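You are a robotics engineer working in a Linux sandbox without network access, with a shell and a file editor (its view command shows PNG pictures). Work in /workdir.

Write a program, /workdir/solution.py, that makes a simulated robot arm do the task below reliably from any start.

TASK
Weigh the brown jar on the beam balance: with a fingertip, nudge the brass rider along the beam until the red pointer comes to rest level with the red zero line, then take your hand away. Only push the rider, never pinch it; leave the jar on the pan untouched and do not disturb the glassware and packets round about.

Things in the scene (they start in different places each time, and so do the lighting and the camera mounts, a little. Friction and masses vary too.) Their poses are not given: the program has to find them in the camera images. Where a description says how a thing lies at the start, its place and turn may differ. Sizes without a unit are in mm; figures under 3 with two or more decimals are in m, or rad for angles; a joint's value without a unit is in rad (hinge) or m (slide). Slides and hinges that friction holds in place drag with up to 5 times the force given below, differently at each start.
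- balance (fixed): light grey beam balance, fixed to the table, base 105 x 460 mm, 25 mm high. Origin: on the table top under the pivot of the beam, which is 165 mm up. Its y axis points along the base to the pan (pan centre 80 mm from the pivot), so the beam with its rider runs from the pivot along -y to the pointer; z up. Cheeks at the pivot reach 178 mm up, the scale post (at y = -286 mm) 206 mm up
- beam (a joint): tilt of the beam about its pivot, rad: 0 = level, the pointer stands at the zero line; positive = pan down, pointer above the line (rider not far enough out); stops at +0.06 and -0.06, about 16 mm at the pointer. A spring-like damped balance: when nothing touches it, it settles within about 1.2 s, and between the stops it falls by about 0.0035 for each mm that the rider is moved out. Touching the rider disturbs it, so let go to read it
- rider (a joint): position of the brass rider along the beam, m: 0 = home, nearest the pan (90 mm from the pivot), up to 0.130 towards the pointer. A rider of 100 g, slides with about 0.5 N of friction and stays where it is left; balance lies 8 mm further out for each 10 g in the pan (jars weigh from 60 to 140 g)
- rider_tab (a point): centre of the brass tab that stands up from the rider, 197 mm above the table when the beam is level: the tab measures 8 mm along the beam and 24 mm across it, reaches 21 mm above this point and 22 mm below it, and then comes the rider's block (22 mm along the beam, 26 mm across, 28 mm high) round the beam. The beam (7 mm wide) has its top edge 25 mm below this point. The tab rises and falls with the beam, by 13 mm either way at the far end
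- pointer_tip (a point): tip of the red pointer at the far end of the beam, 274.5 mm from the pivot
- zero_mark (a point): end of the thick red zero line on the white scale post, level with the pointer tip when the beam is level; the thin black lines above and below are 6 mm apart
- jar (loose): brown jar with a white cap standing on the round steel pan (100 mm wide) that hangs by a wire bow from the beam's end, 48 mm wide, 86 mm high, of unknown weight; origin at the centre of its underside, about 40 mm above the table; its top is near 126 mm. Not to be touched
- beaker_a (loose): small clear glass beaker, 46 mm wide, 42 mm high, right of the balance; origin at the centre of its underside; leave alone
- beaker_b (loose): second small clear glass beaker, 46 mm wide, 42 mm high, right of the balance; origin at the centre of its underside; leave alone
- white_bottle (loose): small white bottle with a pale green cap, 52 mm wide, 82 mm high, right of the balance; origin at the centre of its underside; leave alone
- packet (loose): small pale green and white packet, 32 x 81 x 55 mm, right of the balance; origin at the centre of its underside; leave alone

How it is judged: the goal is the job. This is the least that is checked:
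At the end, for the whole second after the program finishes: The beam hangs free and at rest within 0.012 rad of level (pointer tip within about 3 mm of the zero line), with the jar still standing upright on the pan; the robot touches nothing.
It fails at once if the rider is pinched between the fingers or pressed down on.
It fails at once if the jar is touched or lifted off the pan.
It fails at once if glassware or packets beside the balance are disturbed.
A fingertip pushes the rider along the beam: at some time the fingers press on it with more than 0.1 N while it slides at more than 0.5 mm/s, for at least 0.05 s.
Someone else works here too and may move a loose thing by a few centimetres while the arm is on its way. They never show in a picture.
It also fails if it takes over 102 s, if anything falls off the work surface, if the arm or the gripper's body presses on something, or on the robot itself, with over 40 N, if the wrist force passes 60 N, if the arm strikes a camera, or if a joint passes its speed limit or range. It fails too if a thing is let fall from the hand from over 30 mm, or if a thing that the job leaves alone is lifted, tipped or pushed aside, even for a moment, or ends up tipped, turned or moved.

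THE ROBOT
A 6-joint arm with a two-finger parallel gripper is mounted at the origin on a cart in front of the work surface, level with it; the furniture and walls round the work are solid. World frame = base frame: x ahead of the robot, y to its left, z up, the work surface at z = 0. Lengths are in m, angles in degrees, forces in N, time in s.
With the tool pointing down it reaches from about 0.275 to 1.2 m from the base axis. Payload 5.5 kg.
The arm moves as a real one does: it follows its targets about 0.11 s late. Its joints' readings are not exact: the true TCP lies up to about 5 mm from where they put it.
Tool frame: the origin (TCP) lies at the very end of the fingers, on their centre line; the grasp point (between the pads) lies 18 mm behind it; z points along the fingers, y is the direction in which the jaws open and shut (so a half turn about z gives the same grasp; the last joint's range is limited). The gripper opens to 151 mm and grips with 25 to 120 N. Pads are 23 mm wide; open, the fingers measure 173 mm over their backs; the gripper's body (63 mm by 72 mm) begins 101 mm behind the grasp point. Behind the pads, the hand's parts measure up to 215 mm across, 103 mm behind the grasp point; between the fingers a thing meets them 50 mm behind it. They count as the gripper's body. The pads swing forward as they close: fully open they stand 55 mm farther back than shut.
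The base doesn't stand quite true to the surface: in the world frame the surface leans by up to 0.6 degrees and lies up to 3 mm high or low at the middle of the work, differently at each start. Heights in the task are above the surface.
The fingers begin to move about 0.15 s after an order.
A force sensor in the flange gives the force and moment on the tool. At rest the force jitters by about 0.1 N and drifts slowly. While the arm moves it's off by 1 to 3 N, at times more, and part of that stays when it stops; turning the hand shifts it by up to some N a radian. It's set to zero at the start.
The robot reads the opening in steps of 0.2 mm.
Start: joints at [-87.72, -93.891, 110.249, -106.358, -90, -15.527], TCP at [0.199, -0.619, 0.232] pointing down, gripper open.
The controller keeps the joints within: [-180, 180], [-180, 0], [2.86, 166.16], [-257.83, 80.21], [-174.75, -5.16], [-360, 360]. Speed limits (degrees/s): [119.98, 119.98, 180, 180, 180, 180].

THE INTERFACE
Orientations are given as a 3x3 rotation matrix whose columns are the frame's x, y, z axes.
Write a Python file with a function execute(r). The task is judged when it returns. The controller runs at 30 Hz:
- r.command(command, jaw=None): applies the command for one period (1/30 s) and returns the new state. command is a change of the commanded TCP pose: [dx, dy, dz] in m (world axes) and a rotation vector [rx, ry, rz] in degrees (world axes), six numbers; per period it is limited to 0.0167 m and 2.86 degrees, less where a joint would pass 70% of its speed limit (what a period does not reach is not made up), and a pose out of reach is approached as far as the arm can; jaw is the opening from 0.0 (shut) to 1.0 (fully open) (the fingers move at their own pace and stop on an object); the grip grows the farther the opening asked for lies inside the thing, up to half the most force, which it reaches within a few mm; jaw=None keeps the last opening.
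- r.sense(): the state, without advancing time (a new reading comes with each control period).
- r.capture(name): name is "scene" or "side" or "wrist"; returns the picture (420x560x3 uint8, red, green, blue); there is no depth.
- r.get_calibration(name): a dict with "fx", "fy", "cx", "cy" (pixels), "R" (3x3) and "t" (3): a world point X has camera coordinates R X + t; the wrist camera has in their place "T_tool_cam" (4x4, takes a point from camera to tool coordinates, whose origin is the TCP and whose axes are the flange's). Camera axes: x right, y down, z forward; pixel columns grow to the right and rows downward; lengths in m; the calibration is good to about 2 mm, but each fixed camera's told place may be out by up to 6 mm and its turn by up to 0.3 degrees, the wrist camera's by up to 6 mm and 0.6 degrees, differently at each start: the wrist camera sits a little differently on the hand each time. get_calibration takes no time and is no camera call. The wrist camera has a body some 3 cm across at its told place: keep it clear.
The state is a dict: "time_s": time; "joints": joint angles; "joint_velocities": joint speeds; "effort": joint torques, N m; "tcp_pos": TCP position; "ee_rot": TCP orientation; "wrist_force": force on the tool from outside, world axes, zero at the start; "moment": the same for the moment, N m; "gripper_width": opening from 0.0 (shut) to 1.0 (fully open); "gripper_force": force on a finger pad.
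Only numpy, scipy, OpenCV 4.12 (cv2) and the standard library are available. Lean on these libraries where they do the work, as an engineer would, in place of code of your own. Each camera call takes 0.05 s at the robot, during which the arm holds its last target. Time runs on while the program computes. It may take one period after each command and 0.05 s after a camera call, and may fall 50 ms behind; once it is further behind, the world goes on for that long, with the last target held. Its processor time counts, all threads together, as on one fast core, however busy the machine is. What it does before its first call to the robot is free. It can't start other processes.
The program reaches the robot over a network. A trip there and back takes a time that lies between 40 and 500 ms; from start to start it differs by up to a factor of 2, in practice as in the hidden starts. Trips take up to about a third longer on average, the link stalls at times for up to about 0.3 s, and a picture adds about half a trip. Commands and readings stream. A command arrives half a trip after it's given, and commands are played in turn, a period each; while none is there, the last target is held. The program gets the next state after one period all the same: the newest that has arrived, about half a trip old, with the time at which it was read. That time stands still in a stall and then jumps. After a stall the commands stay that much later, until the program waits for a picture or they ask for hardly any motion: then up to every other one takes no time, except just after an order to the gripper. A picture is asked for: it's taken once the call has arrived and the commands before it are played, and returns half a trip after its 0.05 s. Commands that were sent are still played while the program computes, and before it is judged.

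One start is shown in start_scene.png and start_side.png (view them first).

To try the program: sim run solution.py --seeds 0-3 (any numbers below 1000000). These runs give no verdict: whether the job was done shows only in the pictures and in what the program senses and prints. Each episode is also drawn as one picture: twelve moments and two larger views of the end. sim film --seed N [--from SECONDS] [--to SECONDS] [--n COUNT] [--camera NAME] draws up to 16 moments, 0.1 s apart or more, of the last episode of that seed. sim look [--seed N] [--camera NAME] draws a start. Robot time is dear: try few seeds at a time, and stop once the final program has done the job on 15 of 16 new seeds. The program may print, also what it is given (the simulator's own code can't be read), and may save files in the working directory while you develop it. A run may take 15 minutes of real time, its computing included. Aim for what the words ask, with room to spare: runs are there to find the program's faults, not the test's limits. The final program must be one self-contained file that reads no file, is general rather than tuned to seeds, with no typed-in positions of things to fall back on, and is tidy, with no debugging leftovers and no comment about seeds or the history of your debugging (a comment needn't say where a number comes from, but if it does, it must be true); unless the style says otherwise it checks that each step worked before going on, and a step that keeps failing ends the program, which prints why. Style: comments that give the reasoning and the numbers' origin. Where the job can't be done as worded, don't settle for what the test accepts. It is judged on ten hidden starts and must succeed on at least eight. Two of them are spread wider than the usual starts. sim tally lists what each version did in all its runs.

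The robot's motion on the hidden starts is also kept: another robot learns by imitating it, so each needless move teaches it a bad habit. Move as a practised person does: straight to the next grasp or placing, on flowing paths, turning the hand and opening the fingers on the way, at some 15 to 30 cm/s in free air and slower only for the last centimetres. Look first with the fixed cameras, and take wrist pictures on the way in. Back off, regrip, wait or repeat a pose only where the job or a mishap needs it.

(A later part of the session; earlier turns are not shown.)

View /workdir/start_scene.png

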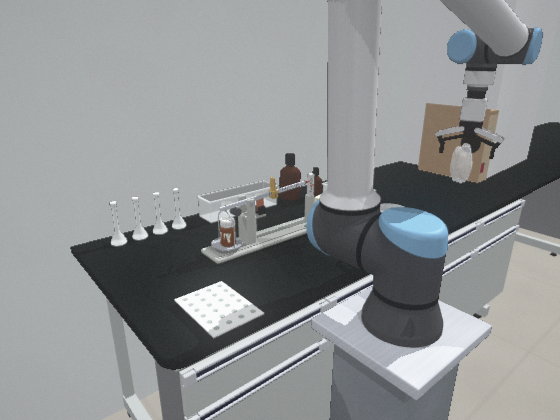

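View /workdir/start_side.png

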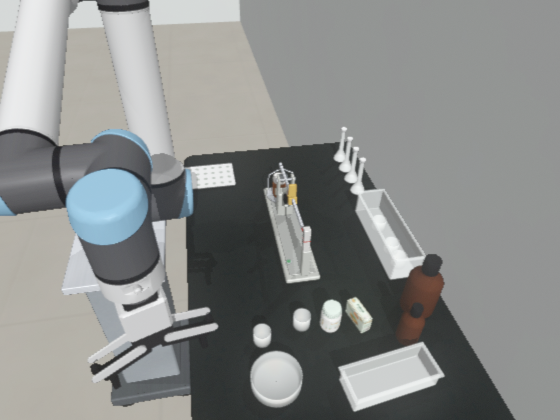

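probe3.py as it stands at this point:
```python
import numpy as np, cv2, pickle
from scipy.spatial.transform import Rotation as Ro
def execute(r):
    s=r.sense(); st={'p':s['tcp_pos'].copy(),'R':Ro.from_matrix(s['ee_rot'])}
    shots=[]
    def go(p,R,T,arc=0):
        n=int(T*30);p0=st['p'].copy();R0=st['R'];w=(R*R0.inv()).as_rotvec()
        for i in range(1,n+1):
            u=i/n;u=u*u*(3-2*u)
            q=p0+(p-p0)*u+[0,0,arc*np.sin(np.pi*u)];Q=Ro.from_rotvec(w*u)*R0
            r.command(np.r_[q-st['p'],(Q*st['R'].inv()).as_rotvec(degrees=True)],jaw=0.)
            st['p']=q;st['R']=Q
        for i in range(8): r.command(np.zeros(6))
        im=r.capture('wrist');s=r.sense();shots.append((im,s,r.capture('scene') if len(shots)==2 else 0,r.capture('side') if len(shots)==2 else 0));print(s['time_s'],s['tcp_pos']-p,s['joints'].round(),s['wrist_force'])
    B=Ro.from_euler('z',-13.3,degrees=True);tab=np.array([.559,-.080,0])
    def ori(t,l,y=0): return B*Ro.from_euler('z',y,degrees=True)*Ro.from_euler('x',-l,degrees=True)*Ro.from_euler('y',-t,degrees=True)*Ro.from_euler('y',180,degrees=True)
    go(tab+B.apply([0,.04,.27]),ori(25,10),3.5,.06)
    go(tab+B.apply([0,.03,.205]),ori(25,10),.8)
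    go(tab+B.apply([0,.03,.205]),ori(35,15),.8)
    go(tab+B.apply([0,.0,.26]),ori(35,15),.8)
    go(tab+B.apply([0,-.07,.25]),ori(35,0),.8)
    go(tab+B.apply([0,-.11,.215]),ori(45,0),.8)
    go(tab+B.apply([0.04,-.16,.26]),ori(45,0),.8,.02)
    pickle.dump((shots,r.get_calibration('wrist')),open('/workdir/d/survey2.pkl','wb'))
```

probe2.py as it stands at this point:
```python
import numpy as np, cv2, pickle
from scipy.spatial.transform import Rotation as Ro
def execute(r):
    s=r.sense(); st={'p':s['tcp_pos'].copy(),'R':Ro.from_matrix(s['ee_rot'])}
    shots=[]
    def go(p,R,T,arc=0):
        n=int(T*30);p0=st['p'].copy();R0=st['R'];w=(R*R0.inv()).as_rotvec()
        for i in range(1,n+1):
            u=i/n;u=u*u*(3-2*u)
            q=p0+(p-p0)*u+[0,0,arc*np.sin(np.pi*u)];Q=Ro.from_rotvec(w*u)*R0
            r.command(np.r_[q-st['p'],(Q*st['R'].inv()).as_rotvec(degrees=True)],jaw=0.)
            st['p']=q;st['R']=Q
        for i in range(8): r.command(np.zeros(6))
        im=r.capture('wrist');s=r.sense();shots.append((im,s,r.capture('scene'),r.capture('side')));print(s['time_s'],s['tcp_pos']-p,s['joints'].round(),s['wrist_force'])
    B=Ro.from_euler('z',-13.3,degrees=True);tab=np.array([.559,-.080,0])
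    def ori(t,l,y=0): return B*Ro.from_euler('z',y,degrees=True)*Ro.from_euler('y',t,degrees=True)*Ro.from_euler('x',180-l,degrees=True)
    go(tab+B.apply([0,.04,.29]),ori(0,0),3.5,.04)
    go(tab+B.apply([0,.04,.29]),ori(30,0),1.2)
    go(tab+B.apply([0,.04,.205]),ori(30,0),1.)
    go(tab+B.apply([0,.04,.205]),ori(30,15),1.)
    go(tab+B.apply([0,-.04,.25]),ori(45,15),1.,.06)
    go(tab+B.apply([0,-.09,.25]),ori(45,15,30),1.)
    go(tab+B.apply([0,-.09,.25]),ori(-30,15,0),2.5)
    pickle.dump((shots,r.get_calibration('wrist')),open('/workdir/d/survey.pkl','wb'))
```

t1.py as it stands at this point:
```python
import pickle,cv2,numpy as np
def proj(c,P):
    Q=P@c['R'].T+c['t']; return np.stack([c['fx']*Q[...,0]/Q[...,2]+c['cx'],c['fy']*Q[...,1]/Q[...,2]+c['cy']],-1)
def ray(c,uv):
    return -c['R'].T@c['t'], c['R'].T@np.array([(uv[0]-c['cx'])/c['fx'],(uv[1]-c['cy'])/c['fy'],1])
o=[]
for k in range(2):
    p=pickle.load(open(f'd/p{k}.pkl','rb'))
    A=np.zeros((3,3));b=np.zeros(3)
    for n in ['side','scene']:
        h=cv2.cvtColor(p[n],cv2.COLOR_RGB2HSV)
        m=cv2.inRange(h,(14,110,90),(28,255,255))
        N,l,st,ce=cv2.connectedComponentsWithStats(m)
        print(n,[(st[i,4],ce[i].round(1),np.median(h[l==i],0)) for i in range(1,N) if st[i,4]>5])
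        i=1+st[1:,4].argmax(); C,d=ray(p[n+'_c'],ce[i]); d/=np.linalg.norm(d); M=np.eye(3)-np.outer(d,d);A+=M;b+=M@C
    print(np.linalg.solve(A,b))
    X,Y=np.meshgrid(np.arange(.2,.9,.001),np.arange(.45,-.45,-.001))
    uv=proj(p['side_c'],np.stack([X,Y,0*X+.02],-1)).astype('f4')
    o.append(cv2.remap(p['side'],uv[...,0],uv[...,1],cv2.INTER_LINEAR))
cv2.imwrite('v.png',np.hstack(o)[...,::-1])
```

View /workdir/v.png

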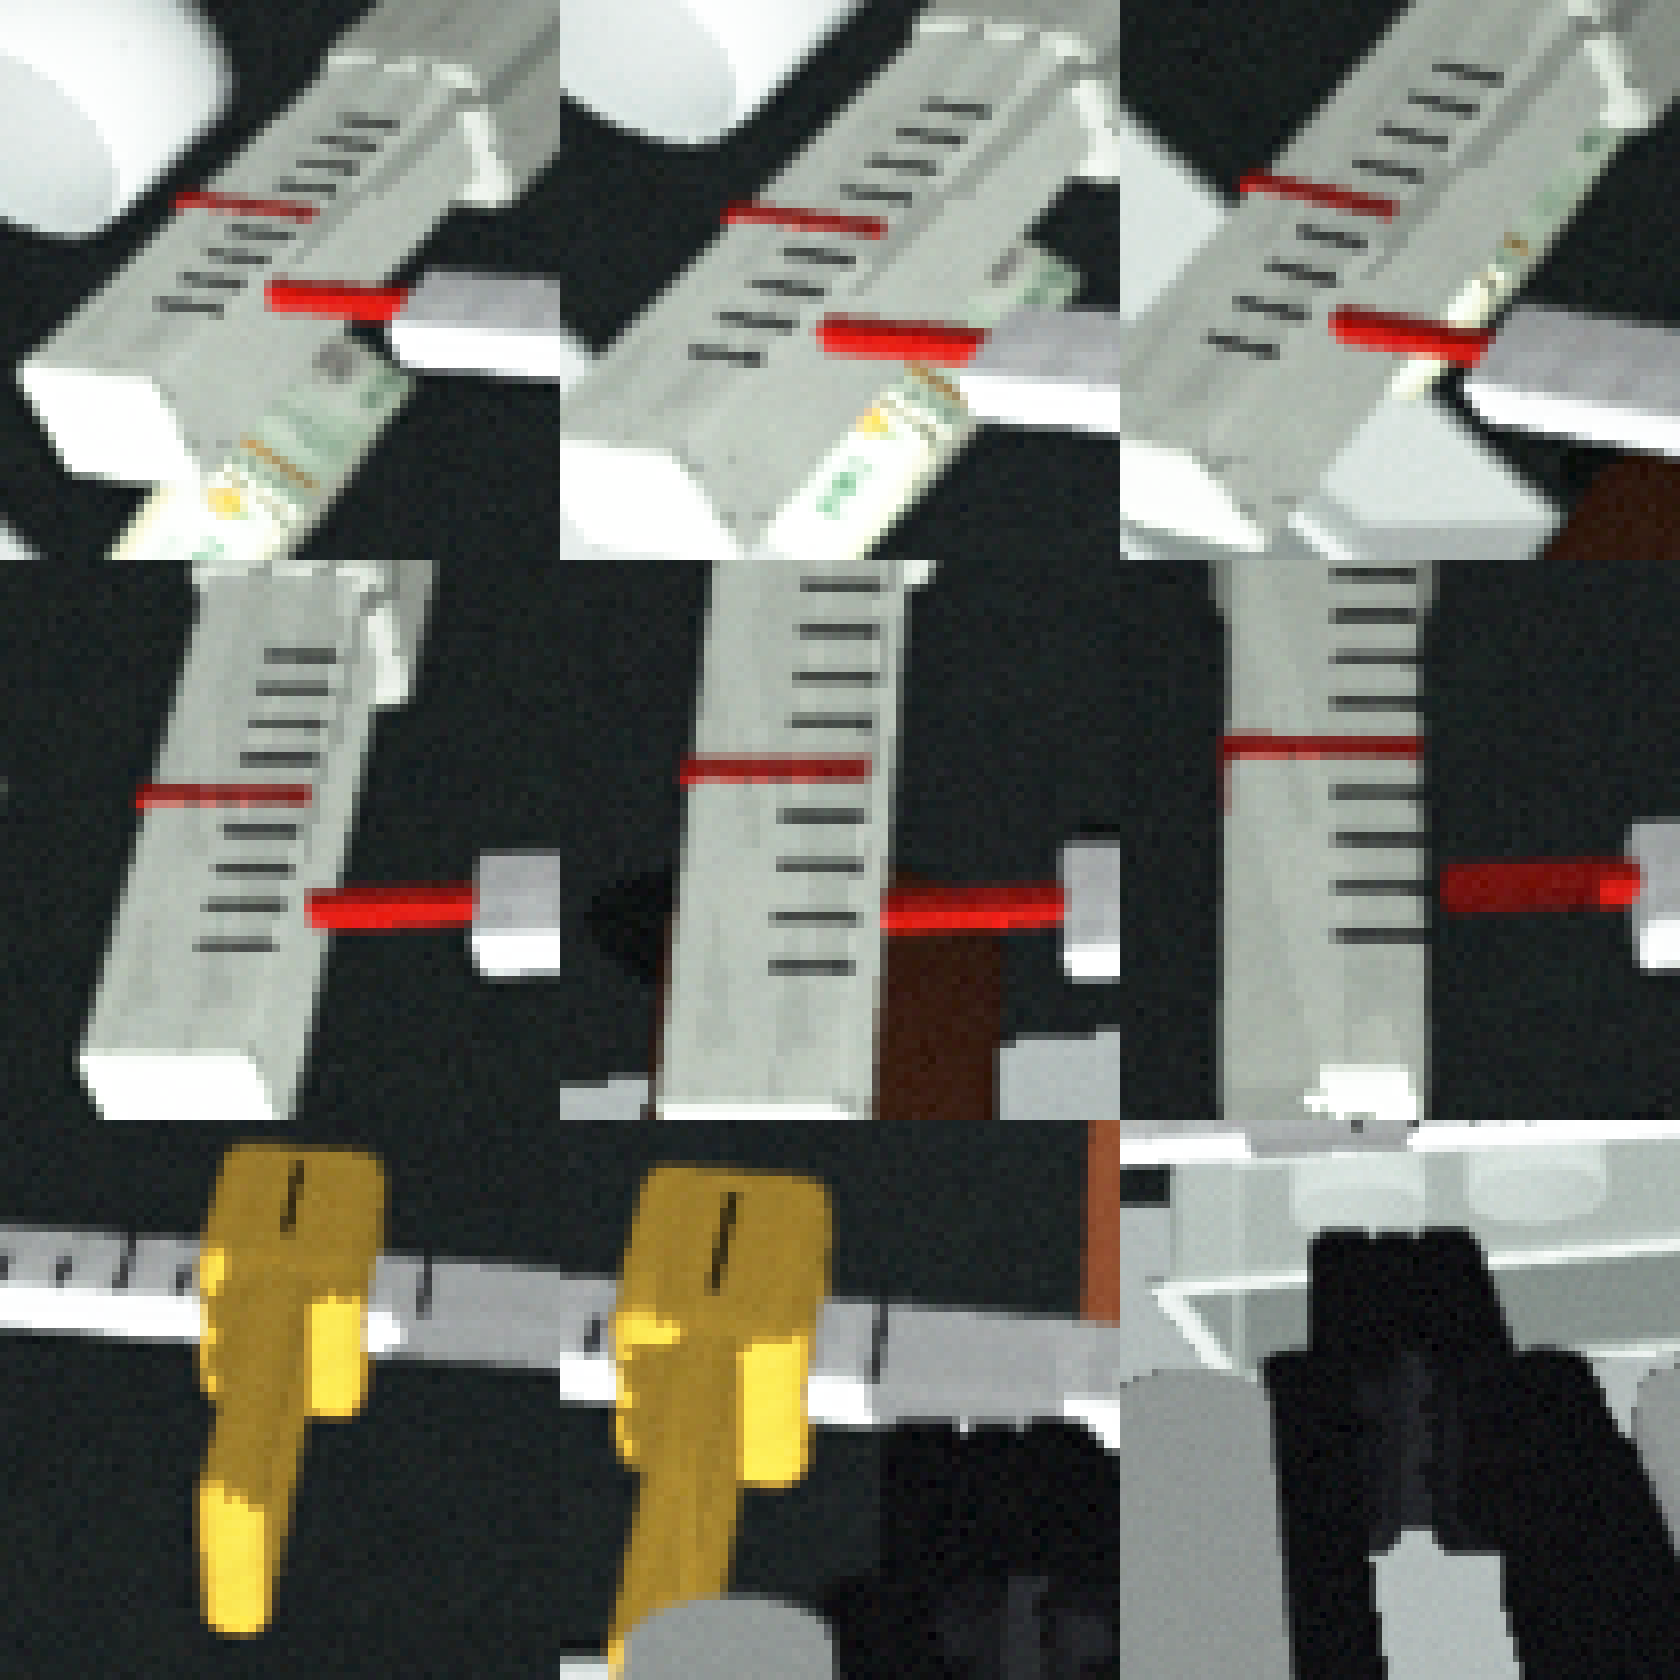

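```bash
cd /workdir; cat > t2.py <<'E'
import pickle,cv2,numpy as np
from scipy.spatial.transform import Rotation as Ro
from scipy.optimize import least_squares
from scipy.ndimage import map_coordinates
S,c=pickle.load(open('d/survey2.pkl','rb')); S0,_=pickle.load(open('d/survey.pkl','rb'))
def T6(v):
    T=np.eye(4);T[:3,:3]=Ro.from_rotvec(v[3:]).as_matrix();T[:3,3]=v[:3];return T
def cam(s,h):
    T=np.eye(4);T[:3,:3]=s['ee_rot'];T[:3,3]=s['tcp_pos'];return T@c['T_tool_cam']@T6(h)
def pr(s,h,b,P):
    M=np.linalg.inv(cam(s,h))@T6(b);Q=np.atleast_2d(P)@M[:3,:3].T+M[:3,3]
    return np.c_[c['fx']*Q[:,0]/Q[:,2]+c['cx'],c['fy']*Q[:,1]/Q[:,2]+c['cy']]
obs=[]
for k,(im,s,_,_) in enumerate(S+S0[:6]):
    f=im.astype('f4');R,G,B=f.transpose(2,0,1)
    red=R-G-2.5*np.maximum(G-B,0)
    N,l,st,ce=cv2.connectedComponentsWithStats((red>45).astype('u1'))
    L=[]
    for i in range(1,N):
        if st[i,4]>12:
            m=cv2.dilate((l==i).astype('u1'),np.ones((3,3)))>0; w=np.clip(red/100,0,1)*m;yy,xx=np.indices(w.shape)
            L.append(np.array([(w*xx).sum(),(w*yy).sum()])/w.sum())
    L.sort(key=lambda a:a[0])
    g=(G-R>50)&(G-B>30);N,l,st,ce=cv2.connectedComponentsWithStats(g.astype('u1'))
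    print(k,np.round(L,1).tolist(),[(ce[i].round(1).tolist(),int(st[i,4])) for i in range(1,N) if st[i,4]>20])
    if k<7 and len(L)==2: obs+=[(s,0,L[0]),(s,1,L[1])]
    if k>=7 and len(L)==1 and k!=9: obs+=[(s,1,L[0])]
    if N>1 and st[1:,4].max()>30 and k!=7: obs.append((s,2,ce[1+st[1:,4].argmax()]))
def unpack(x): return x[:6],x[6:12],[np.array([x[12],-.286,.165]),np.array([0,x[13],x[14]]),x[15:18]],x[18:]
x=np.r_[np.zeros(6),.585,.03,0,0,0,-.232,-.007,-.265,.181,-.03,-.27,.025, -.32,.14,.0525,.025,0.]
def edges(g,C):
    y0,y1,w,zt,zb=g;out=[]
    for sx in(-1,1):
        y=np.linspace(y0+.015,y1-.015,25);z=zb if C[0]*sx>w else zt
        out+=[([sx*w,v,z],[0,1,0],[sx,0,0]) for v in y]
    for sy,y in((-1,y0),(1,y1)):
        z=zb if (C[1]-y)*sy>0 else zt
        out+=[([v,y,z],[1,0,0],[0,sy,0]) for v in np.linspace(-.04,.04,9)]
    return [np.array(a,float) for a in zip(*out)]
E=[]
def res(x):
    h,b,P,g=unpack(x);r=[(pr(s,h,b,P[i])[0]-uv)*3 for s,i,uv in obs]
    for s,C,ok,q,n in E: r.append(((pr(s,h,b,edges(g,C)[0])-q)*n).sum(1)[ok])
    r.append(h/np.r_[[.004]*3,[.007]*3]);r.append(b[3:5]/.007);r.append([(x[14]-.165+.06*x[13])/.003,(g[3]-.025)/.003,g[4]/.003,(x[13]+.265)/.003,b[2]/.004])
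    return np.concatenate(r)
for rng in (0,12,5,3):
    h,b,P,g=unpack(x);E=[]
    if rng:
      for im,s,_,_ in S+S0[:6]:
        C=(np.linalg.inv(T6(b))@cam(s,h))[:3,3];p,t,o=edges(g,C);u=pr(s,h,b,p);tt=pr(s,h,b,p+t*.001)-u;n=tt[:,::-1]*[1,-1];n/=np.linalg.norm(n,axis=1)[:,None];n*=np.sign(((pr(s,h,b,p+o*.001)-u)*n).sum(1))[:,None]
        d=np.arange(-rng,rng+.1,.25);pts=u[:,None]+n[:,None]*d[:,None];v=map_coordinates(im.mean(2),[pts[...,1],pts[...,0]],order=1,cval=np.nan)
        gr=v[:,:-4]-v[:,4:];gr=np.nan_to_num(gr)*(v[:,4:]<100);i=gr.argmax(1);ok=(gr.max(1)>40)&np.isfinite(v).all(1)
        E.append((s,C,ok,u+n*d[i+2][:,None],n))
    f=least_squares(res,x,loss='soft_l1',f_scale=.5,x_scale=.01);x=f.x
    print(np.round(x*1000,1),np.median(abs(f.fun)),len(f.fun))
print((f.fun[:2*len(obs)]/3).round(2)); print('theta',(x[14]-.165)/-x[13])
h,b,P,g=unpack(x)
o=[]
for k in (0,1,5):
  im,s=S[k][:2]
  for X in (0,-.013):
    Y,Z=np.meshgrid(np.arange(-.32,.02,.00025),np.arange(.235,.135,-.0004));uv=pr(s,h,b,np.c_[Y.ravel()*0+X,Y.ravel(),Z.ravel()]).reshape(*Y.shape,2).astype('f4')
    o.append(cv2.remap(im,uv[...,0],uv[...,1],cv2.INTER_LINEAR))
cv2.imwrite('v.png',np.vstack(o)[...,::-1])
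E
python3 t2.py
```

View /workdir/v.png

```text
0 [[112.1, 140.1], [124.6, 152.1]] [([190.9, 72.6], 62)]
1 [[86.4, 176.9], [98.9, 192.2]] [([179.7, 93.6], 75)]
2 [[93.4, 153.7], [105.6, 171.6]] [([188.7, 61.2], 85)]
3 [[147.9, 122.9], [161.7, 138.5]] [([229.9, 40.8], 73)]
4 [[176.3, 158.9], [198.5, 173.0]] [([232.9, 56.0], 100)]
5 [[212.6, 180.9], [238.2, 198.2]] [([266.7, 46.6], 121)]
6 [[268.7, 107.9], [297.4, 125.2]] []
7 [[468.1, 186.7]] [([392.2, 176.9], 24)]
8 [[489.7, 141.4]] [([410.1, 91.6], 55)]
9 [[536.1, 204.3]] [([430.0, 127.2], 66)]
10 [[484.0, 187.2]] [([380.9, 124.5], 54)]
11 [[402.3, 150.8]] [([327.4, 65.7], 68)]
12 [[336.8, 175.5]] [([271.7, 77.6], 69)]
[  -5.4   -2.2    4.3   10.9   10.3   11.3  499.2   25.4    0.9   -0.7
   -0.   103.9   -9.6 -265.   181.6  -19.2 -231.5   28.5 -320.   140.
   52.5   25.     0. ] 0.4722339175275465 73
[  -5.    -2.8    3.9    8.7    8.8   11.4  539.8   48.2   49.1  159.7
  -15.7  -39.2   -6.8 -261.6  177.6  -25.7 -255.9   22.2 -341.8   90.5
   53.6   19.3    3.4] 1.904179428316831 269
[  -3.8   -2.2    4.5   10.3    5.8   10.4  545.8   50.5   55.7  180.1
  -14.8  -60.7   -6.3 -261.3  177.   -26.  -259.5   21.7 -344.6   86.6
   53.    17.8    7.2] 1.2594687481858813 279
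[  -3.9   -1.8    4.5   11.5    6.2   10.7  550.    50.4   56.7  183.3
  -12.5  -77.5   -5.9 -261.1  177.   -25.9 -260.3   21.4 -345.    86.5
   53.2   17.3    9.5] 1.0780018191541902 252
[ 0.39  0.23 -0.04  0.    0.29  0.16 -0.38 -0.07  0.03 -0.03  0.22 -0.07
 -0.05 -0.37  0.27 -0.34  0.32 -0.64  0.47 -0.13 -0.02 -0.37  0.21 -0.25
  0.18  0.32 -0.03  0.32 -0.04  0.49 -0.07  0.21  0.03  0.49 -0.05  0.02
 -0.06 -0.11 -0.03  0.13  0.55 -0.09  0.22 -0.37  0.47 -0.02  1.14 -0.55
 -0.25  0.05  0.47  0.16 -0.02  0.46 -0.01  0.07 -1.37 -0.39 -0.21  0.5 ]
theta 0.04598771651264505
```

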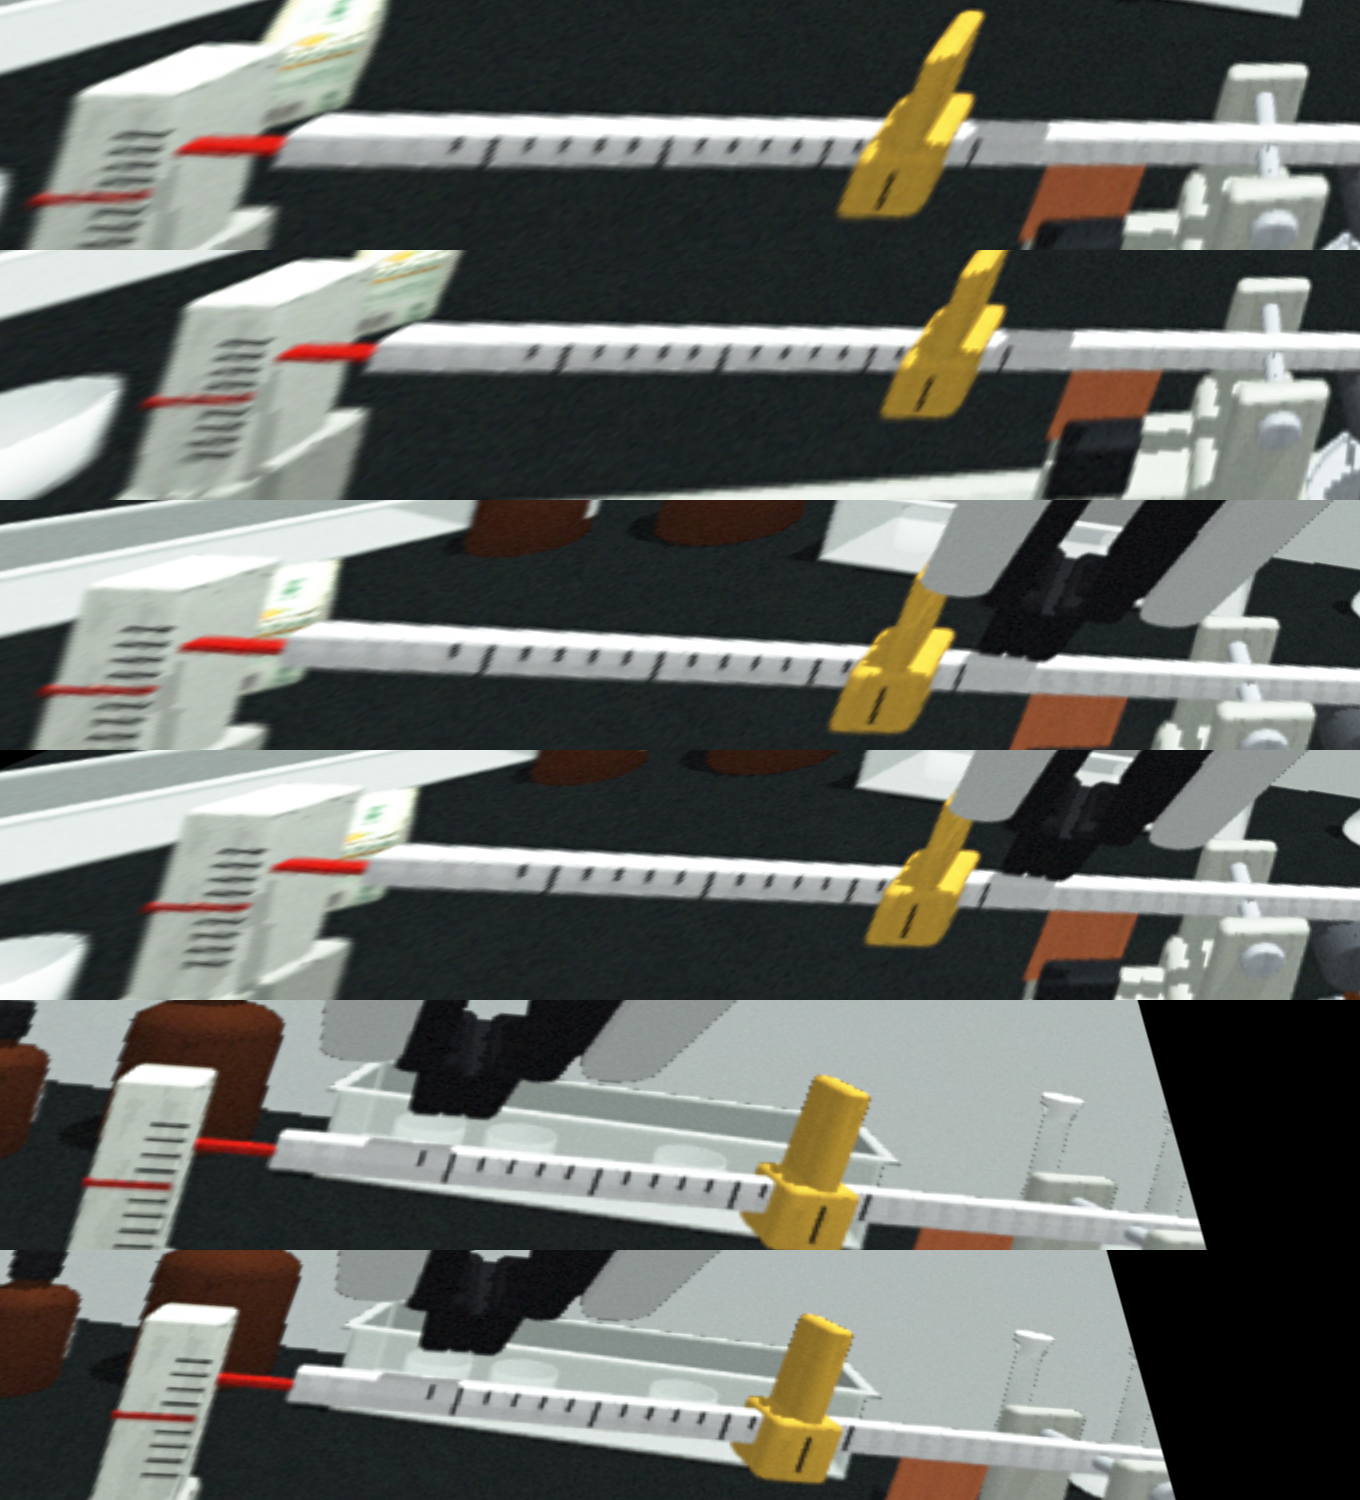

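```bash
cd /workdir; python3 - <<'E'
s=open('t2.py').read()
s=s.replace("    return np.concatenate(r)","    if not E: r.append([(b[5]+.232)/.001])\n    return np.concatenate(r)")
s=s.replace("    return np.c_[c['fx']*Q","    Q[:,:2]*=1+K[0]*np.minimum(((Q[:,:2]/Q[:,2:])**2).sum(1),1.5)[:,None]\n    return np.c_[c['fx']*Q")
s=s.replace("obs=[]","obs=[];K=[0]").replace(",x[18:]",",x[18:23]").replace(".025,0.]",".025,0.,0.]").replace("def res(x):","def res(x):\n    K[0]=x[23]").replace("(0,12,5,3)","(0,14,8,4,3)")
open('t2.py','w').write(s)
E
python3 t2.py | tail -n +14
```

View /workdir/v.png

```text
[-5.300e+00 -2.200e+00  4.500e+00  1.060e+01  1.000e+01  1.130e+01
  5.872e+02  1.780e+01  1.000e+00 -9.000e-01  1.000e-01 -2.320e+02
 -2.200e+00 -2.631e+02  1.815e+02 -2.920e+01 -2.378e+02  2.850e+01
 -3.203e+02  1.400e+02  5.250e+01  2.500e+01  0.000e+00 -3.300e+00] 0.4826067386462398 74
[-3.300e+00 -2.800e+00  4.500e+00  7.200e+00  5.000e+00  1.020e+01
  5.946e+02  1.840e+01  4.600e+00  8.000e+00 -1.190e+01 -2.506e+02
 -2.100e+00 -2.629e+02  1.813e+02 -3.150e+01 -2.397e+02  2.950e+01
 -3.097e+02  1.480e+02  5.210e+01  1.740e+01  1.170e+01 -1.000e-01] 0.42621843386101343 650
[  -3.5   -3.     4.4    7.4    4.9   11.5  595.1   18.2    4.6    8.3
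  -13.9 -252.8   -2.  -262.9  181.2  -31.6 -239.8   29.3 -309.4  147.7
   51.6   17.9   10.2    0.9] 0.4290072039924071 672
[  -3.5   -3.1    4.4    7.3    4.9   11.6  595.1   18.1    4.4    7.8
  -14.  -252.9   -2.  -262.9  181.2  -31.6 -239.7   29.3 -309.2  147.9
   51.6   17.8   10.4    0.9] 0.4702900824783142 662
[  -3.5   -3.1    4.4    7.2    5.    11.6  595.1   18.2    4.4    8.1
  -14.  -252.8   -2.  -262.9  181.2  -31.6 -239.8   29.3 -309.3  147.7
   51.7   17.8   10.4    0.6] 0.48257954697916194 659
[ 0.38  0.09 -0.07 -0.1   0.13 -0.12 -0.29  0.02  0.08  0.09  0.04 -0.07
 -0.07 -0.29  0.24 -0.22  0.03 -0.59  0.41 -0.26 -0.1  -0.46  0.05 -0.51
  0.19  0.31 -0.05  0.33  0.03  0.39 -0.04  0.33  0.03  0.63  0.14  0.2
 -0.09 -0.13 -0.06  0.16  0.66 -0.24  0.38 -0.57  0.68 -0.39  1.33 -0.58
 -0.24 -0.02  0.67  0.06 -0.14  0.42 -0.09  0.03 -1.58 -0.44 -0.43  0.48]
theta 0.06143837623570177
```

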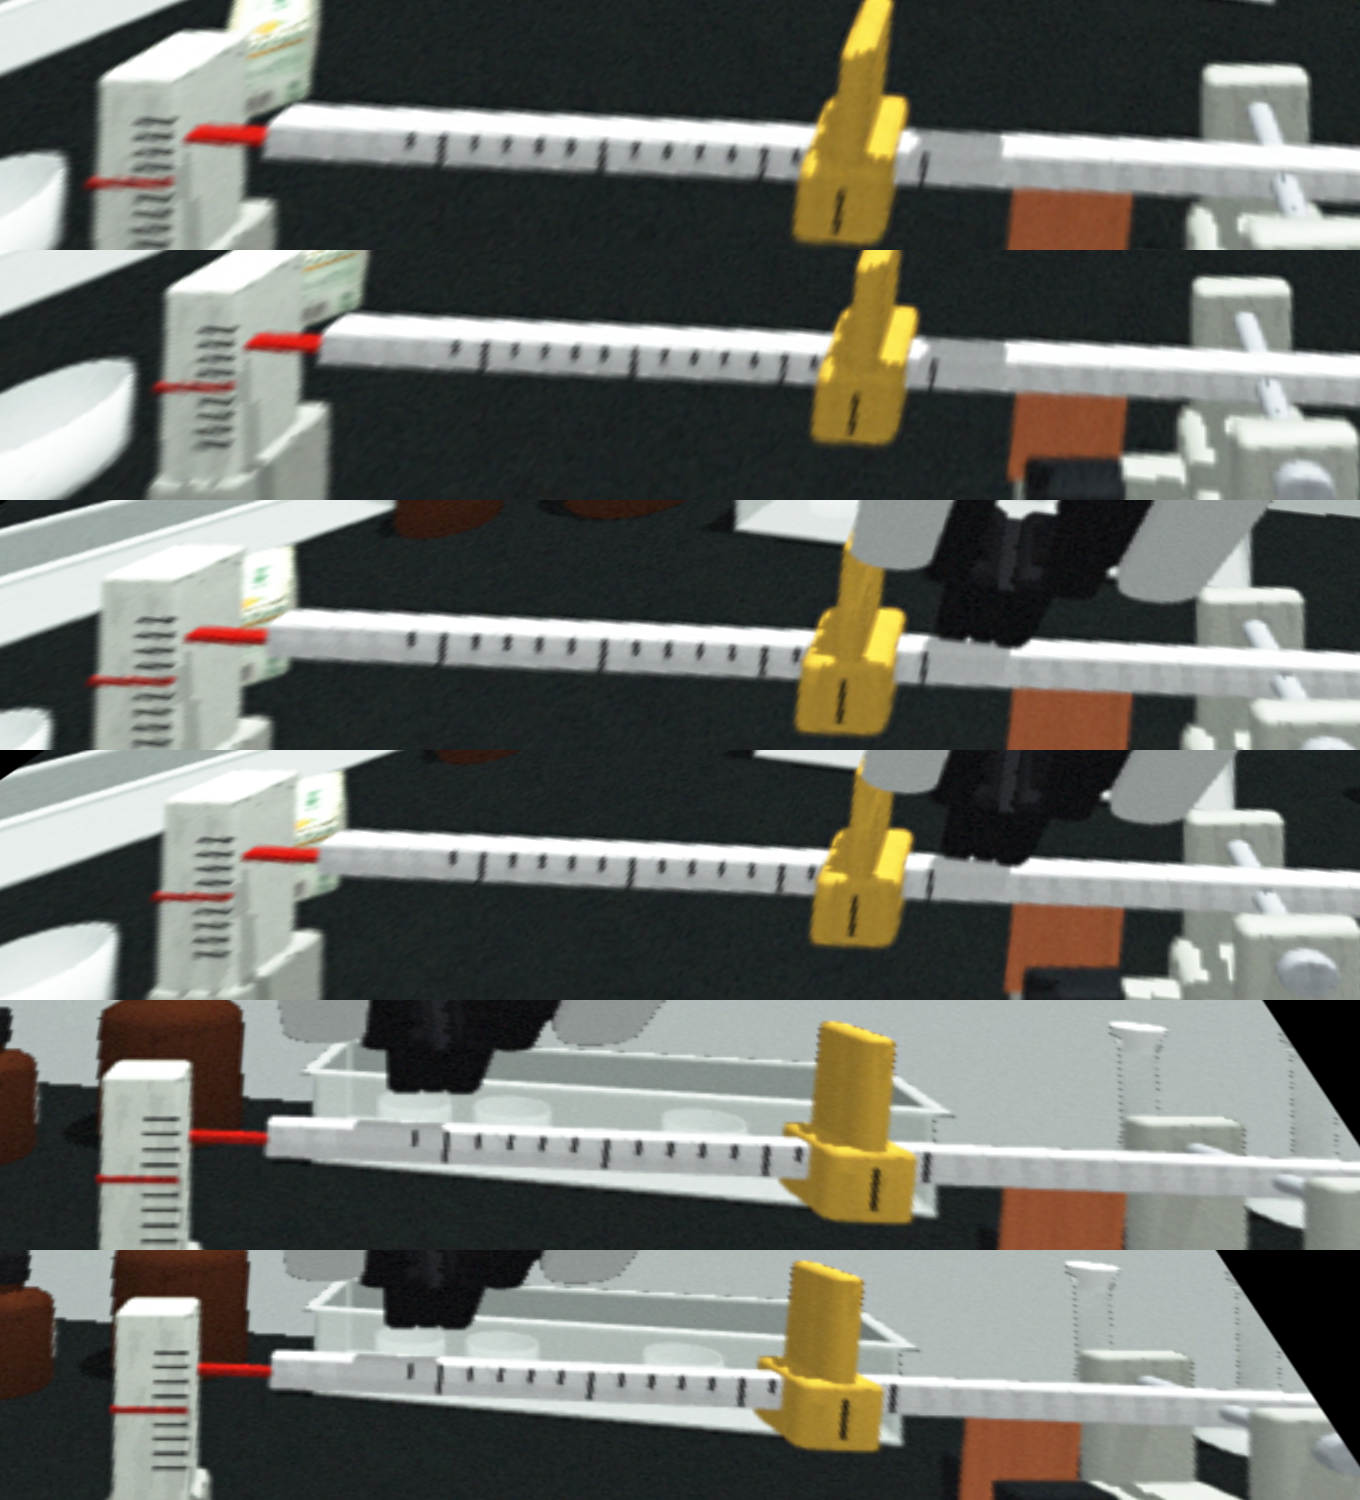

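```bash
cd /workdir; cat > solution.py <<'E'
"""Weigh the jar: nudge the rider along the beam until the pointer rests at the zero line.

The side camera finds the balance. The shut hand goes above the rider with the wrist camera on
the robot's side of the beam, where the scale is painted, and one picture fixes the balance's
pose. Then: push, let go, let the beam settle, read the pointer, until it is level.

Lengths in m, angles in rad. Balance frame: origin under the pivot, y towards the pan, z up.
A place on the beam is (out, up): along it from the pivot to the pointer, and square to that.
"""
import cv2
import numpy as np
from scipy.ndimage import map_coordinates
from scipy.optimize import least_squares
from scipy.spatial.transform import Rotation

# From the task description.
RATE = 30
PIVOT_Z = 0.165
STOP = 0.06                  # tilt at either stop
TILT_PER_M = 3.5             # the beam falls 0.0035 for each mm of rider travel
SETTLE_S = 1.2
HOME = 0.090                 # rider's distance from the pivot at home
TRAVEL = 0.130
TAB_UP = 0.032               # tab centre: 197 mm above the table, less the pivot's 165
TAB_HALF = 0.004
BLOCK_HALF = np.array([0.013, 0.011])       # across and along the beam
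LIGHTEST = HOME + 0.048      # 60 g at 0.8 mm/g, counted from the beam's zero tick at home

# Measured in wrist pictures taken from many sides.
BASE_X, BASE_Y = 0.0517, (-0.3095, 0.148)   # outline of the base's rounded edges ...
BASE_Z = (0.010, 0.018)                     # ... and the heights of its lower and upper edge
ZERO_LINE = np.array([-0.0022, -0.286, PIVOT_Z])    # its middle, on the post's -x face
POINTER_OUT = 0.263          # middle of the red pointer, which is 20 mm long

# The hand.
ROLL = np.radians(20)        # towards the robot: the camera then sees the scale at about 45 deg
LEAN = np.radians(8)         # the tip leads, so that it and not the knuckle meets the tab
FINGER_HALF = 0.0115         # TCP to the back of a shut finger, about (173 - 151) / 2 mm
TIP_UP = TAB_UP + 0.001      # mid-tab leaves some 20 mm to the block below and the top above
OVER_UP = 0.095              # 40 mm over the top of the tab, which stands higher than the post
FIRST_GAP = 0.014            # beside the tab before first contact: camera mount error is 6 mm
READ_GAP = 0.008             # beside it while reading: the tab sways 4 mm from stop to stop
FREE_SPEED, NEAR_SPEED, PUSH_SPEED = 0.28, 0.14, 0.04
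FORCE_LIMIT = 15.0           # N; the rider drags with 2.5 at most, the sensor errs by about 3

LEVEL = 0.005                # under half the 0.012 allowed, which leaves room for reading error
MAX_PUSHES = 14              # the whole travel takes 8 steps of 17 mm
DEADLINE_S = 88


class Failure(Exception):
    """A step could not be made to work."""


# ---------------------------------------------------------------- geometry

def frame(rotation, position):
    T = np.eye(4)
    T[:3, :3], T[:3, 3] = rotation, position
    return T


def apply(T, points):
    return np.asarray(points) @ T[:3, :3].T + T[:3, 3]


def on_beam(out, up, tilt, across=0.0):
    """Balance coordinates of a place carried by the beam."""
    c, s = np.cos(tilt), np.sin(tilt)
    return np.stack(np.broadcast_arrays(across, up * s - out * c, PIVOT_Z + out * s + up * c), -1)


class View:
    """One picture and the pose of the camera that took it."""

    def __init__(self, r, name):
        self.image = r.capture(name)
        cal = r.get_calibration(name)
        self.focal = np.array([cal["fx"], cal["fy"]])
        self.centre = np.array([cal["cx"], cal["cy"]])
        if name == "wrist":
            state = r.sense()
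            self.pose = frame(state["ee_rot"], state["tcp_pos"]) @ cal["T_tool_cam"]
        else:
            self.pose = np.linalg.inv(frame(cal["R"], cal["t"]))
        self.from_world = np.linalg.inv(self.pose)
        self.rgb = self.image.astype(np.float32).transpose(2, 0, 1)

    def project(self, balance, points):
        q = apply(self.from_world @ balance, points)
        return q[..., :2] / q[..., 2:] * self.focal + self.centre

    def eye(self, balance):
        """The camera's place in the balance frame."""
        return apply(np.linalg.inv(balance), self.pose[:3, 3])

    def at_height(self, pixel, z):
        ray = self.pose[:3, :3] @ np.append((pixel - self.centre) / self.focal, 1)
        return self.pose[:3, 3] + ray * (z - self.pose[2, 3]) / ray[2]

    def brightness(self):
        """Logarithmic, so that the black bench stands out far more than any shadow."""
        return np.log(self.rgb.mean(0) + 30)

    def redness(self):
        """0 to 1. Paint red has green = blue; brown glass and orange print have more green."""
        r, g, b = self.rgb
        return np.clip((r - g - 2.5 * np.maximum(g - b, 0) - 15) / 70, 0, 1)

    def brass(self):
        """Hue 28 to 56 deg and well saturated; the copper plate and brown glass are redder."""
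        return cv2.inRange(cv2.cvtColor(self.image, cv2.COLOR_RGB2HSV),
                           (14, 100, 60), (28, 255, 255)) / np.float32(255)


def sample(channel, pixels):
    return map_coordinates(channel, [pixels[..., 1], pixels[..., 0]], order=1, mode="nearest")


# ---------------------------------------------------------------- finding the balance

def base_outline(eye):
    """Points on the base's outline as seen from eye, and the outward direction at each."""
    points, outward = [], []
    for sign in (-1, 1):
        z = BASE_Z[0] if eye[0] * sign > BASE_X else BASE_Z[1]
        for y in np.linspace(BASE_Y[0] + 0.015, BASE_Y[1] - 0.015, 20):
            points.append((sign * BASE_X, y, z))
            outward.append((sign, 0, 0))
    for sign, y in zip((-1, 1), BASE_Y):
        z = BASE_Z[0] if (eye[1] - y) * sign > 0 else BASE_Z[1]
        for x in np.linspace(-0.04, 0.04, 10):
            points.append((x, y, z))
            outward.append((0, sign, 0))
    return np.array(points), np.array(outward, float)


def base_edges(view, balance, reach):
    """Outline points with a light-to-dark step within reach pixels: point, step, its normal."""
    points, outward = base_outline(view.eye(balance))
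    pixels = view.project(balance, points)
    along = view.project(balance, points + 0.001 * np.cross(outward, (0, 0, 1))) - pixels
    normal = along[:, ::-1] * (1, -1) / np.linalg.norm(along, axis=1, keepdims=True)
    away = view.project(balance, points + 0.001 * outward) - pixels
    normal *= np.sign((away * normal).sum(1, keepdims=True))
    offsets = np.arange(-reach - 1, reach + 1.1, 0.25)
    profile = sample(view.brightness(), pixels[:, None] + normal[:, None] * offsets[:, None])
    drop = profile[:, :-8] - profile[:, 8:]                     # over two pixels
    found = pixels + normal * offsets[drop.argmax(1) + 4, None]
    inside = ((found > 2) & (found < np.array(view.image.shape[1::-1]) - 3)).all(1)
    good = inside & (drop.max(1) > 0.25)
    return points[good], found[good], normal[good]


def fit_balance(view, guess, reaches, play, zero_pixel=None):
    """Refine the pose on the base's outline and, if given, the middle of the zero line.

    play is the expected error of the guess: shift along and turn about the balance's axes.
    """
    def pose(x):
        return guess @ frame(Rotation.from_rotvec((x * play)[3:]).as_matrix(), (x * play)[:3])

    def residuals(x):
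        misses = [((view.project(pose(x), points) - found) * normal).sum(1), x]
        if zero_pixel is not None:      # one point must hold its own against the whole outline
            misses += [view.project(pose(x), ZERO_LINE) - zero_pixel] * 6
        return np.concatenate(misses)

    x = np.zeros(6)
    for reach in reaches:
        points, found, normal = base_edges(view, pose(x), reach)
        fit = least_squares(residuals, x, loss="soft_l1", f_scale=0.7, max_nfev=12)
        x = fit.x
    if (np.abs(fit.fun[:len(points)]) < 1.2).sum() < 24:    # of 60; the works hide some
        raise Failure("the balance's base does not match the picture")
    return pose(x)


def survey(view):
    """Balance pose and rider place from a fixed camera, good to about 15 mm."""
    count, _, stats, centres = cv2.connectedComponentsWithStats(view.brass().astype(np.uint8))
    areas = stats[1:count, cv2.CC_STAT_AREA]
    blobs = [i + 1 for i in np.argsort(-areas)[:3] if areas[i] >= 30]
    if not blobs:
        raise Failure("no brass rider in the picture")
    # The rider is over the base's centre line: try every turn and place of the base under it,
    # and keep the one that is lightest just inside its outline and darkest just outside.
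    points, outward = (a[::2] for a in base_outline(np.zeros(3)))
    out, across = (a.ravel() for a in np.meshgrid(HOME + np.arange(-0.024, TRAVEL + 0.025, 0.008),
                                                  np.arange(-0.016, 0.017, 0.008)))
    shifts = np.column_stack([across, out, 0 * out])
    rims = shifts[:, None] + points + 0.008 * np.array([-outward, outward])[:, None]
    light, best = view.brightness(), (-np.inf,)
    for blob in blobs:
        rider = view.at_height(centres[blob], 0.186) * (1, 1, 0)    # it spans 147 to 218 mm
        for yaw in np.radians(np.arange(-70, 71, 2)):
            turned = frame(Rotation.from_euler("z", yaw).as_matrix(), rider)
            inner, outer = sample(light, view.project(turned, rims))
            score = np.clip(inner - outer, -0.6, 0.6).mean(1)
            if score.max() > best[0]:
                best = score.max(), turned @ frame(np.eye(3), shifts[score.argmax()]), rider
    balance = fit_balance(view, best[1], (5, 3), np.array([.01, .01, .002, .003, .003, .03]))
    return balance, np.clip(-apply(np.linalg.inv(balance), best[2])[1], HOME, HOME + TRAVEL)


def find_zero_line(view, balance):
    """Pixel at the middle of the zero line: the red stroke nearest to where it should be."""
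    red = view.redness()
    count, labels, stats, centres = cv2.connectedComponentsWithStats((red > 0.3).astype(np.uint8))
    expected = view.project(balance, ZERO_LINE)
    distance = np.linalg.norm(centres - expected, axis=1)
    near = [i for i in range(1, count) if stats[i, cv2.CC_STAT_AREA] >= 6 and distance[i] < 14]
    if not near:
        raise Failure("the zero line is not to be seen")
    rows, columns = np.nonzero(labels == min(near, key=distance.__getitem__))
    pixels = np.column_stack([columns, rows])
    # A nearly level pointer joins the stroke, so measure from the stroke's outer end.
    half = view.project(balance, ZERO_LINE + (0, 0.010, 0)) - expected
    along = pixels @ half / (half @ half)
    own = along < along.min() + 2
    return np.average(pixels[own], axis=0, weights=red[rows, columns][own])


def locate(view, guess):
    """Balance pose from a wrist picture. The base's known size gives the distance."""
    play = np.array([.01, .01, .006, .008, .008, .02])
    zero_pixel = find_zero_line(view, rough := fit_balance(view, guess, (16, 6), play))
    return fit_balance(view, rough, (3,), play, zero_pixel)


# ---------------------------------------------------------------- reading the balance

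def red_height(view, red, balance, middle, span):
    """Height of the red stroke that crosses a vertical strip, 8 mm wide, round middle."""
    heights = np.arange(-span, span, 0.00025)
    y, z = np.meshgrid(np.linspace(-0.004, 0.004, 13), heights)
    profile = sample(red, view.project(balance, middle + np.stack([0 * y, y, z], -1))).mean(1)
    if profile.max() < 0.25:
        raise Failure("the pointer or the zero line is not to be seen")
    weights = profile * (np.abs(heights - heights[profile.argmax()]) < 0.006)
    return np.average(heights, weights=weights)


def read_tilt(view, balance):
    """Pointer against zero line in one picture, so that errors of the camera's pose cancel."""
    red = view.redness()
    zero = red_height(view, red, balance, ZERO_LINE, 0.010)
    pointer = red_height(view, red, balance, on_beam(POINTER_OUT, 0.0, 0.0), 0.026)
    return (pointer - zero) / POINTER_OUT


def read_rider(view, balance, tilt):
    """Rider's distance from the pivot, from the near face of its block, which no finger hides."""
    out, up = np.meshgrid(np.arange(HOME - 0.03, HOME + TRAVEL + 0.03, 0.00025),
                          np.linspace(-0.012, -0.002, 7))
    pixels = view.project(balance, on_beam(out, up, tilt, -BLOCK_HALF[0]))
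    brass = out[0][sample(view.brass(), pixels).mean(0) > 0.5]
    brass = brass[np.abs(brass - np.median(brass)) < 0.025] if len(brass) else brass
    if len(brass) < 50:                 # the face is 88 samples long
        raise Failure("the rider is not to be seen")
    # The block's flank shows on the camera's side, so the other end is the face's true edge.
    if brass.mean() > -view.eye(balance)[1]:
        return brass.max() - BLOCK_HALF[1]
    return brass.min() + BLOCK_HALF[1]


def persist(step):
    """Run a step that looks and measures; a bad picture gets two more tries."""
    for _ in range(2):
        try:
            return step()
        except Failure:
            pass
    return step()


# ---------------------------------------------------------------- moving

class Arm:
    """Streams smooth paths, the fingers shut, and keeps track of the commanded pose."""

    def __init__(self, r):
        self.r = r
        state = r.sense()
        self.position = np.array(state["tcp_pos"])
        self.rotation = Rotation.from_matrix(state["ee_rot"])

    def time(self):
        return self.r.sense()["time_s"]

    def step(self, position, rotation):
        turn = (rotation * self.rotation.inv()).as_rotvec(degrees=True)
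        state = self.r.command(np.concatenate([position - self.position, turn]), jaw=0.0)
        self.position, self.rotation = position, rotation
        return state

    def hold(self, seconds):
        """By the robot's clock as well as by count: idle commands are skipped after a stall."""
        end, periods = self.time() + seconds, 0
        while periods < seconds * RATE or self.time() < end:
            self.step(self.position, self.rotation)
            periods += 1

    def move(self, legs, rotation=None, blend=0.25, guarded=False):
        """Follow (point, speed) legs, corners and ends rounded over blend s, turning on the way."""
        points = np.array([self.position] + [point for point, _ in legs])
        lengths = np.linalg.norm(np.diff(points, axis=0), axis=1)
        times = np.append(0, np.cumsum(lengths / [speed for _, speed in legs]))
        window = np.hanning(round(blend * RATE) + 2)[1:-1]
        ticks = np.arange(2 - len(window), np.ceil(times[-1] * RATE) + len(window)) / RATE
        knots = np.column_stack([points, times / times[-1]])
        path = np.column_stack([np.convolve(np.interp(ticks, times, k), window / window.sum(), "valid")
                                for k in knots.T])
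        start, force = self.rotation, self.r.sense()["wrist_force"]
        turn = np.zeros(3) if rotation is None else (rotation * start.inv()).as_rotvec()
        for row in path:
            state = self.step(row[:3], Rotation.from_rotvec(turn * row[3]) * start)
            if guarded and np.linalg.norm(state["wrist_force"] - force) > FORCE_LIMIT:
                raise Failure("the hand met something harder than the rider")


def hand_rotation(balance, way):
    """Jaw axis along the beam, camera on the scale's side, tip leading in the pushing way."""
    yaw = np.arctan2(balance[1, 0], balance[0, 0])
    return Rotation.from_euler("ZYX", [yaw, np.pi - ROLL, way * LEAN])


# ---------------------------------------------------------------- the job

class Weighing:
    """way is +1 while the finger pushes out towards the pointer, -1 while it pushes back."""

    def __init__(self, r):
        self.r, self.arm = r, Arm(r)
        self.balance = self.rider = None
        self.tilt, self.way = STOP, 1
        self.contact = None     # where on the beam the TCP was when the finger last left the tab

    def place(self, out, up):
        return apply(self.balance, on_beam(out, up, self.tilt))

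    def beside_tab(self, gap):
        return self.rider - self.way * (TAB_HALF + FINGER_HALF + gap)

    def read(self, view):
        self.tilt = float(np.clip(read_tilt(view, self.balance), -STOP, STOP))
        self.rider = read_rider(view, self.balance, self.tilt)

    def approach(self):
        """Find the balance from afar, go over the rider, and find it exactly from there."""
        try:
            self.balance, self.rider = survey(View(self.r, "side"))
        except Failure:
            self.balance, self.rider = persist(lambda: survey(View(self.r, "scene")))
        over = self.place(self.beside_tab(FIRST_GAP), OVER_UP)
        halfway = (self.arm.position + over) / 2
        halfway[2] = over[2] + 0.01     # at full height well before the post
        self.arm.move([(halfway, FREE_SPEED), (over, FREE_SPEED)],
                      hand_rotation(self.balance, self.way), blend=0.6)
        self.arm.hold(0.1)              # the arm's lag

        def look():
            view = View(self.r, "wrist")
            self.balance = locate(view, self.balance)
            self.read(view)
        persist(look)

    def distance_to_go(self):
        """Signed rider travel to level. At a stop it is the least there can be, so never too far."""
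        goal = self.rider + self.tilt / TILT_PER_M
        if self.tilt > 0.9 * STOP:
            goal = max(goal, LIGHTEST - 0.004)      # short, for the error of a first contact
        # Stay off the ends of the beam, where the finger would jam the rider.
        return np.clip(goal, HOME + 0.007, HOME + TRAVEL - 0.007) - self.rider

    def change_sides(self):
        """Go over the tab to its other face."""
        legs = [(self.place(self.beside_tab(FIRST_GAP), OVER_UP - 0.015), NEAR_SPEED)]
        self.way, self.contact = -self.way, None
        legs.append((self.place(self.beside_tab(FIRST_GAP), OVER_UP - 0.015), NEAR_SPEED))
        self.arm.move(legs, hand_rotation(self.balance, self.way), guarded=True)

    def push(self, distance):
        """Slide the rider by distance, let go, and read the beam once it has settled."""
        legs, start, before = [], self.contact, self.rider
        if start is None:
            start = self.beside_tab(0.0)
            legs = [(self.place(self.beside_tab(FIRST_GAP), TIP_UP + 0.008), NEAR_SPEED),
                    (self.place(self.beside_tab(FIRST_GAP / 2), TIP_UP), 2 * PUSH_SPEED)]
        # Along the beam's own slope, so that the finger does not drag the rider downwards.
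        end = start + distance
        self.arm.move(legs + [(self.place(end, TIP_UP), PUSH_SPEED)], guarded=True)
        self.arm.hold(0.1)
        self.arm.move([(self.place(end - self.way * READ_GAP, TIP_UP), NEAR_SPEED / 2)], blend=0.15)
        self.arm.hold(SETTLE_S)
        persist(lambda: self.read(View(self.r, "wrist")))
        self.contact = end
        moved = self.rider - before
        print(f"pushed {distance * 1000:+.1f} mm, rider moved {moved * 1000:+.1f} mm, "
              f"tilt {self.tilt:+.4f}")
        if self.way * moved < abs(distance) - 0.012:    # more than any error of the calibration
            raise Failure("the rider does not follow the finger")

    def level(self):
        for _ in range(MAX_PUSHES):
            if abs(self.tilt) < LEVEL or self.arm.time() > DEADLINE_S:
                break
            distance = self.distance_to_go()
            if distance * self.tilt <= 0:
                raise Failure("the rider is at the end of the beam and the beam is not level")
            if distance * self.way < 0:
                self.change_sides()
            self.push(distance)
        if abs(self.tilt) >= LEVEL:
            raise Failure(f"the beam will not come level (tilt {self.tilt:+.4f})")

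    def withdraw(self):
        """Up and a little back from the tab."""
        away = apply(self.balance, (0, self.way * 0.015, 0.09)) - self.balance[:3, 3]
        self.arm.move([(self.arm.position + away, 0.2)], blend=0.3)
        self.arm.hold(0.1)


def execute(r):
    job = Weighing(r)
    try:
        job.approach()
        job.level()
        print(f"level: the jar weighs about {(job.rider - HOME) / 0.0008:.0f} g")
    except Failure as why:
        print("gave up:", why)
    if job.balance is not None:
        job.withdraw()
E
cat > off.py <<'E'
import pickle,time,numpy as np,cv2
from solution import *
class Fake:
    def __init__(s,im,c,st=None): s.im,s.c,s.st=im,c,st
    def capture(s,n): return s.im
    def get_calibration(s,n): return s.c
    def sense(s): return s.st
def show(b): return np.r_[b[:3,3]*1000,Rotation.from_matrix(b[:3,:3]).as_euler('xyz',degrees=True)].round(1)
if __name__=='__main__':
  for k in (1,0):
    p=pickle.load(open(f'd/p{k}.pkl','rb'))
    for n in ('scene','side'):
        t=time.time()
        try: b,s=survey(View(Fake(p[n],p[n+'_c']),n)); print(k,n,show(b),s,time.time()-t)
        except Failure as e: print(k,n,e)
  print(hand_rotation(np.eye(4),1).as_matrix().round(2))
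  S,c=pickle.load(open('d/survey2.pkl','rb'))
  for im,st,_,_ in S:
    v=View(Fake(im,c,st),'wrist');t=time.time()
    try:
        B=locate(v,b);th=read_tilt(v,B);print(show(B),th,read_rider(v,B,th),time.time()-t, apply(B,on_beam(.11,.032,0)).round(4))
    except Failure as e: print(e)
E
python3 off.py
```

```text
1 scene [549.3  39.8   0.9  -0.   -0.   12.9] 0.11993245465493543 0.06089067459106445
1 side [557.9  23.2   1.4   0.   -0.   12.8] 0.10813713834591766 0.04949545860290527
0 scene [581.7  21.9   0.9   0.   -0.  -14.1] 0.10503597750773891 0.048422813415527344
0 side [ 5.852e+02  1.470e+01  1.260e+01  1.000e-01  0.000e+00 -1.390e+01] 0.09 0.053113460540771484
[[-0.94  0.05  0.34]
 [ 0.    0.99 -0.14]
 [-0.34 -0.13 -0.93]]
[ 5.958e+02  1.810e+01  1.080e+01  1.000e-01 -1.200e+00 -1.400e+01] 0.06211584147664683 0.10450000000000005 0.03640174865722656 [ 0.5651 -0.0881  0.2076]
[595.5  19.   10.   -0.   -1.  -14.1] 0.06123244870933167 0.10550000000000005 0.034459590911865234 [ 0.5655 -0.0868  0.207 ]
[ 5.952e+02  2.020e+01  9.800e+00 -2.000e-01 -1.200e+00 -1.420e+01] 0.06124275135246892 0.10650000000000005 0.034589529037475586 [ 0.5643 -0.0849  0.2071]
[ 5.954e+02  1.930e+01  9.800e+00 -2.000e-01 -1.300e+00 -1.430e+01] 0.061688387545885945 0.10725000000000005 0.03437304496765137 [ 0.5641 -0.0855  0.2071]
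[ 5.936e+02  1.790e+01  9.300e+00 -1.000e-01 -1.100e+00 -1.420e+01] 0.0614367289431141 0.11000000000000003 0.0349428653717041 [ 0.5631 -0.0877  0.2063]
[ 5.923e+02  1.890e+01  8.400e+00 -1.000e-01 -1.100e+00 -1.420e+01] 0.05980456819452095 0.11200000000000003 0.03540778160095215 [ 0.5617 -0.0865  0.2055]
the balance's base does not match the picture
```

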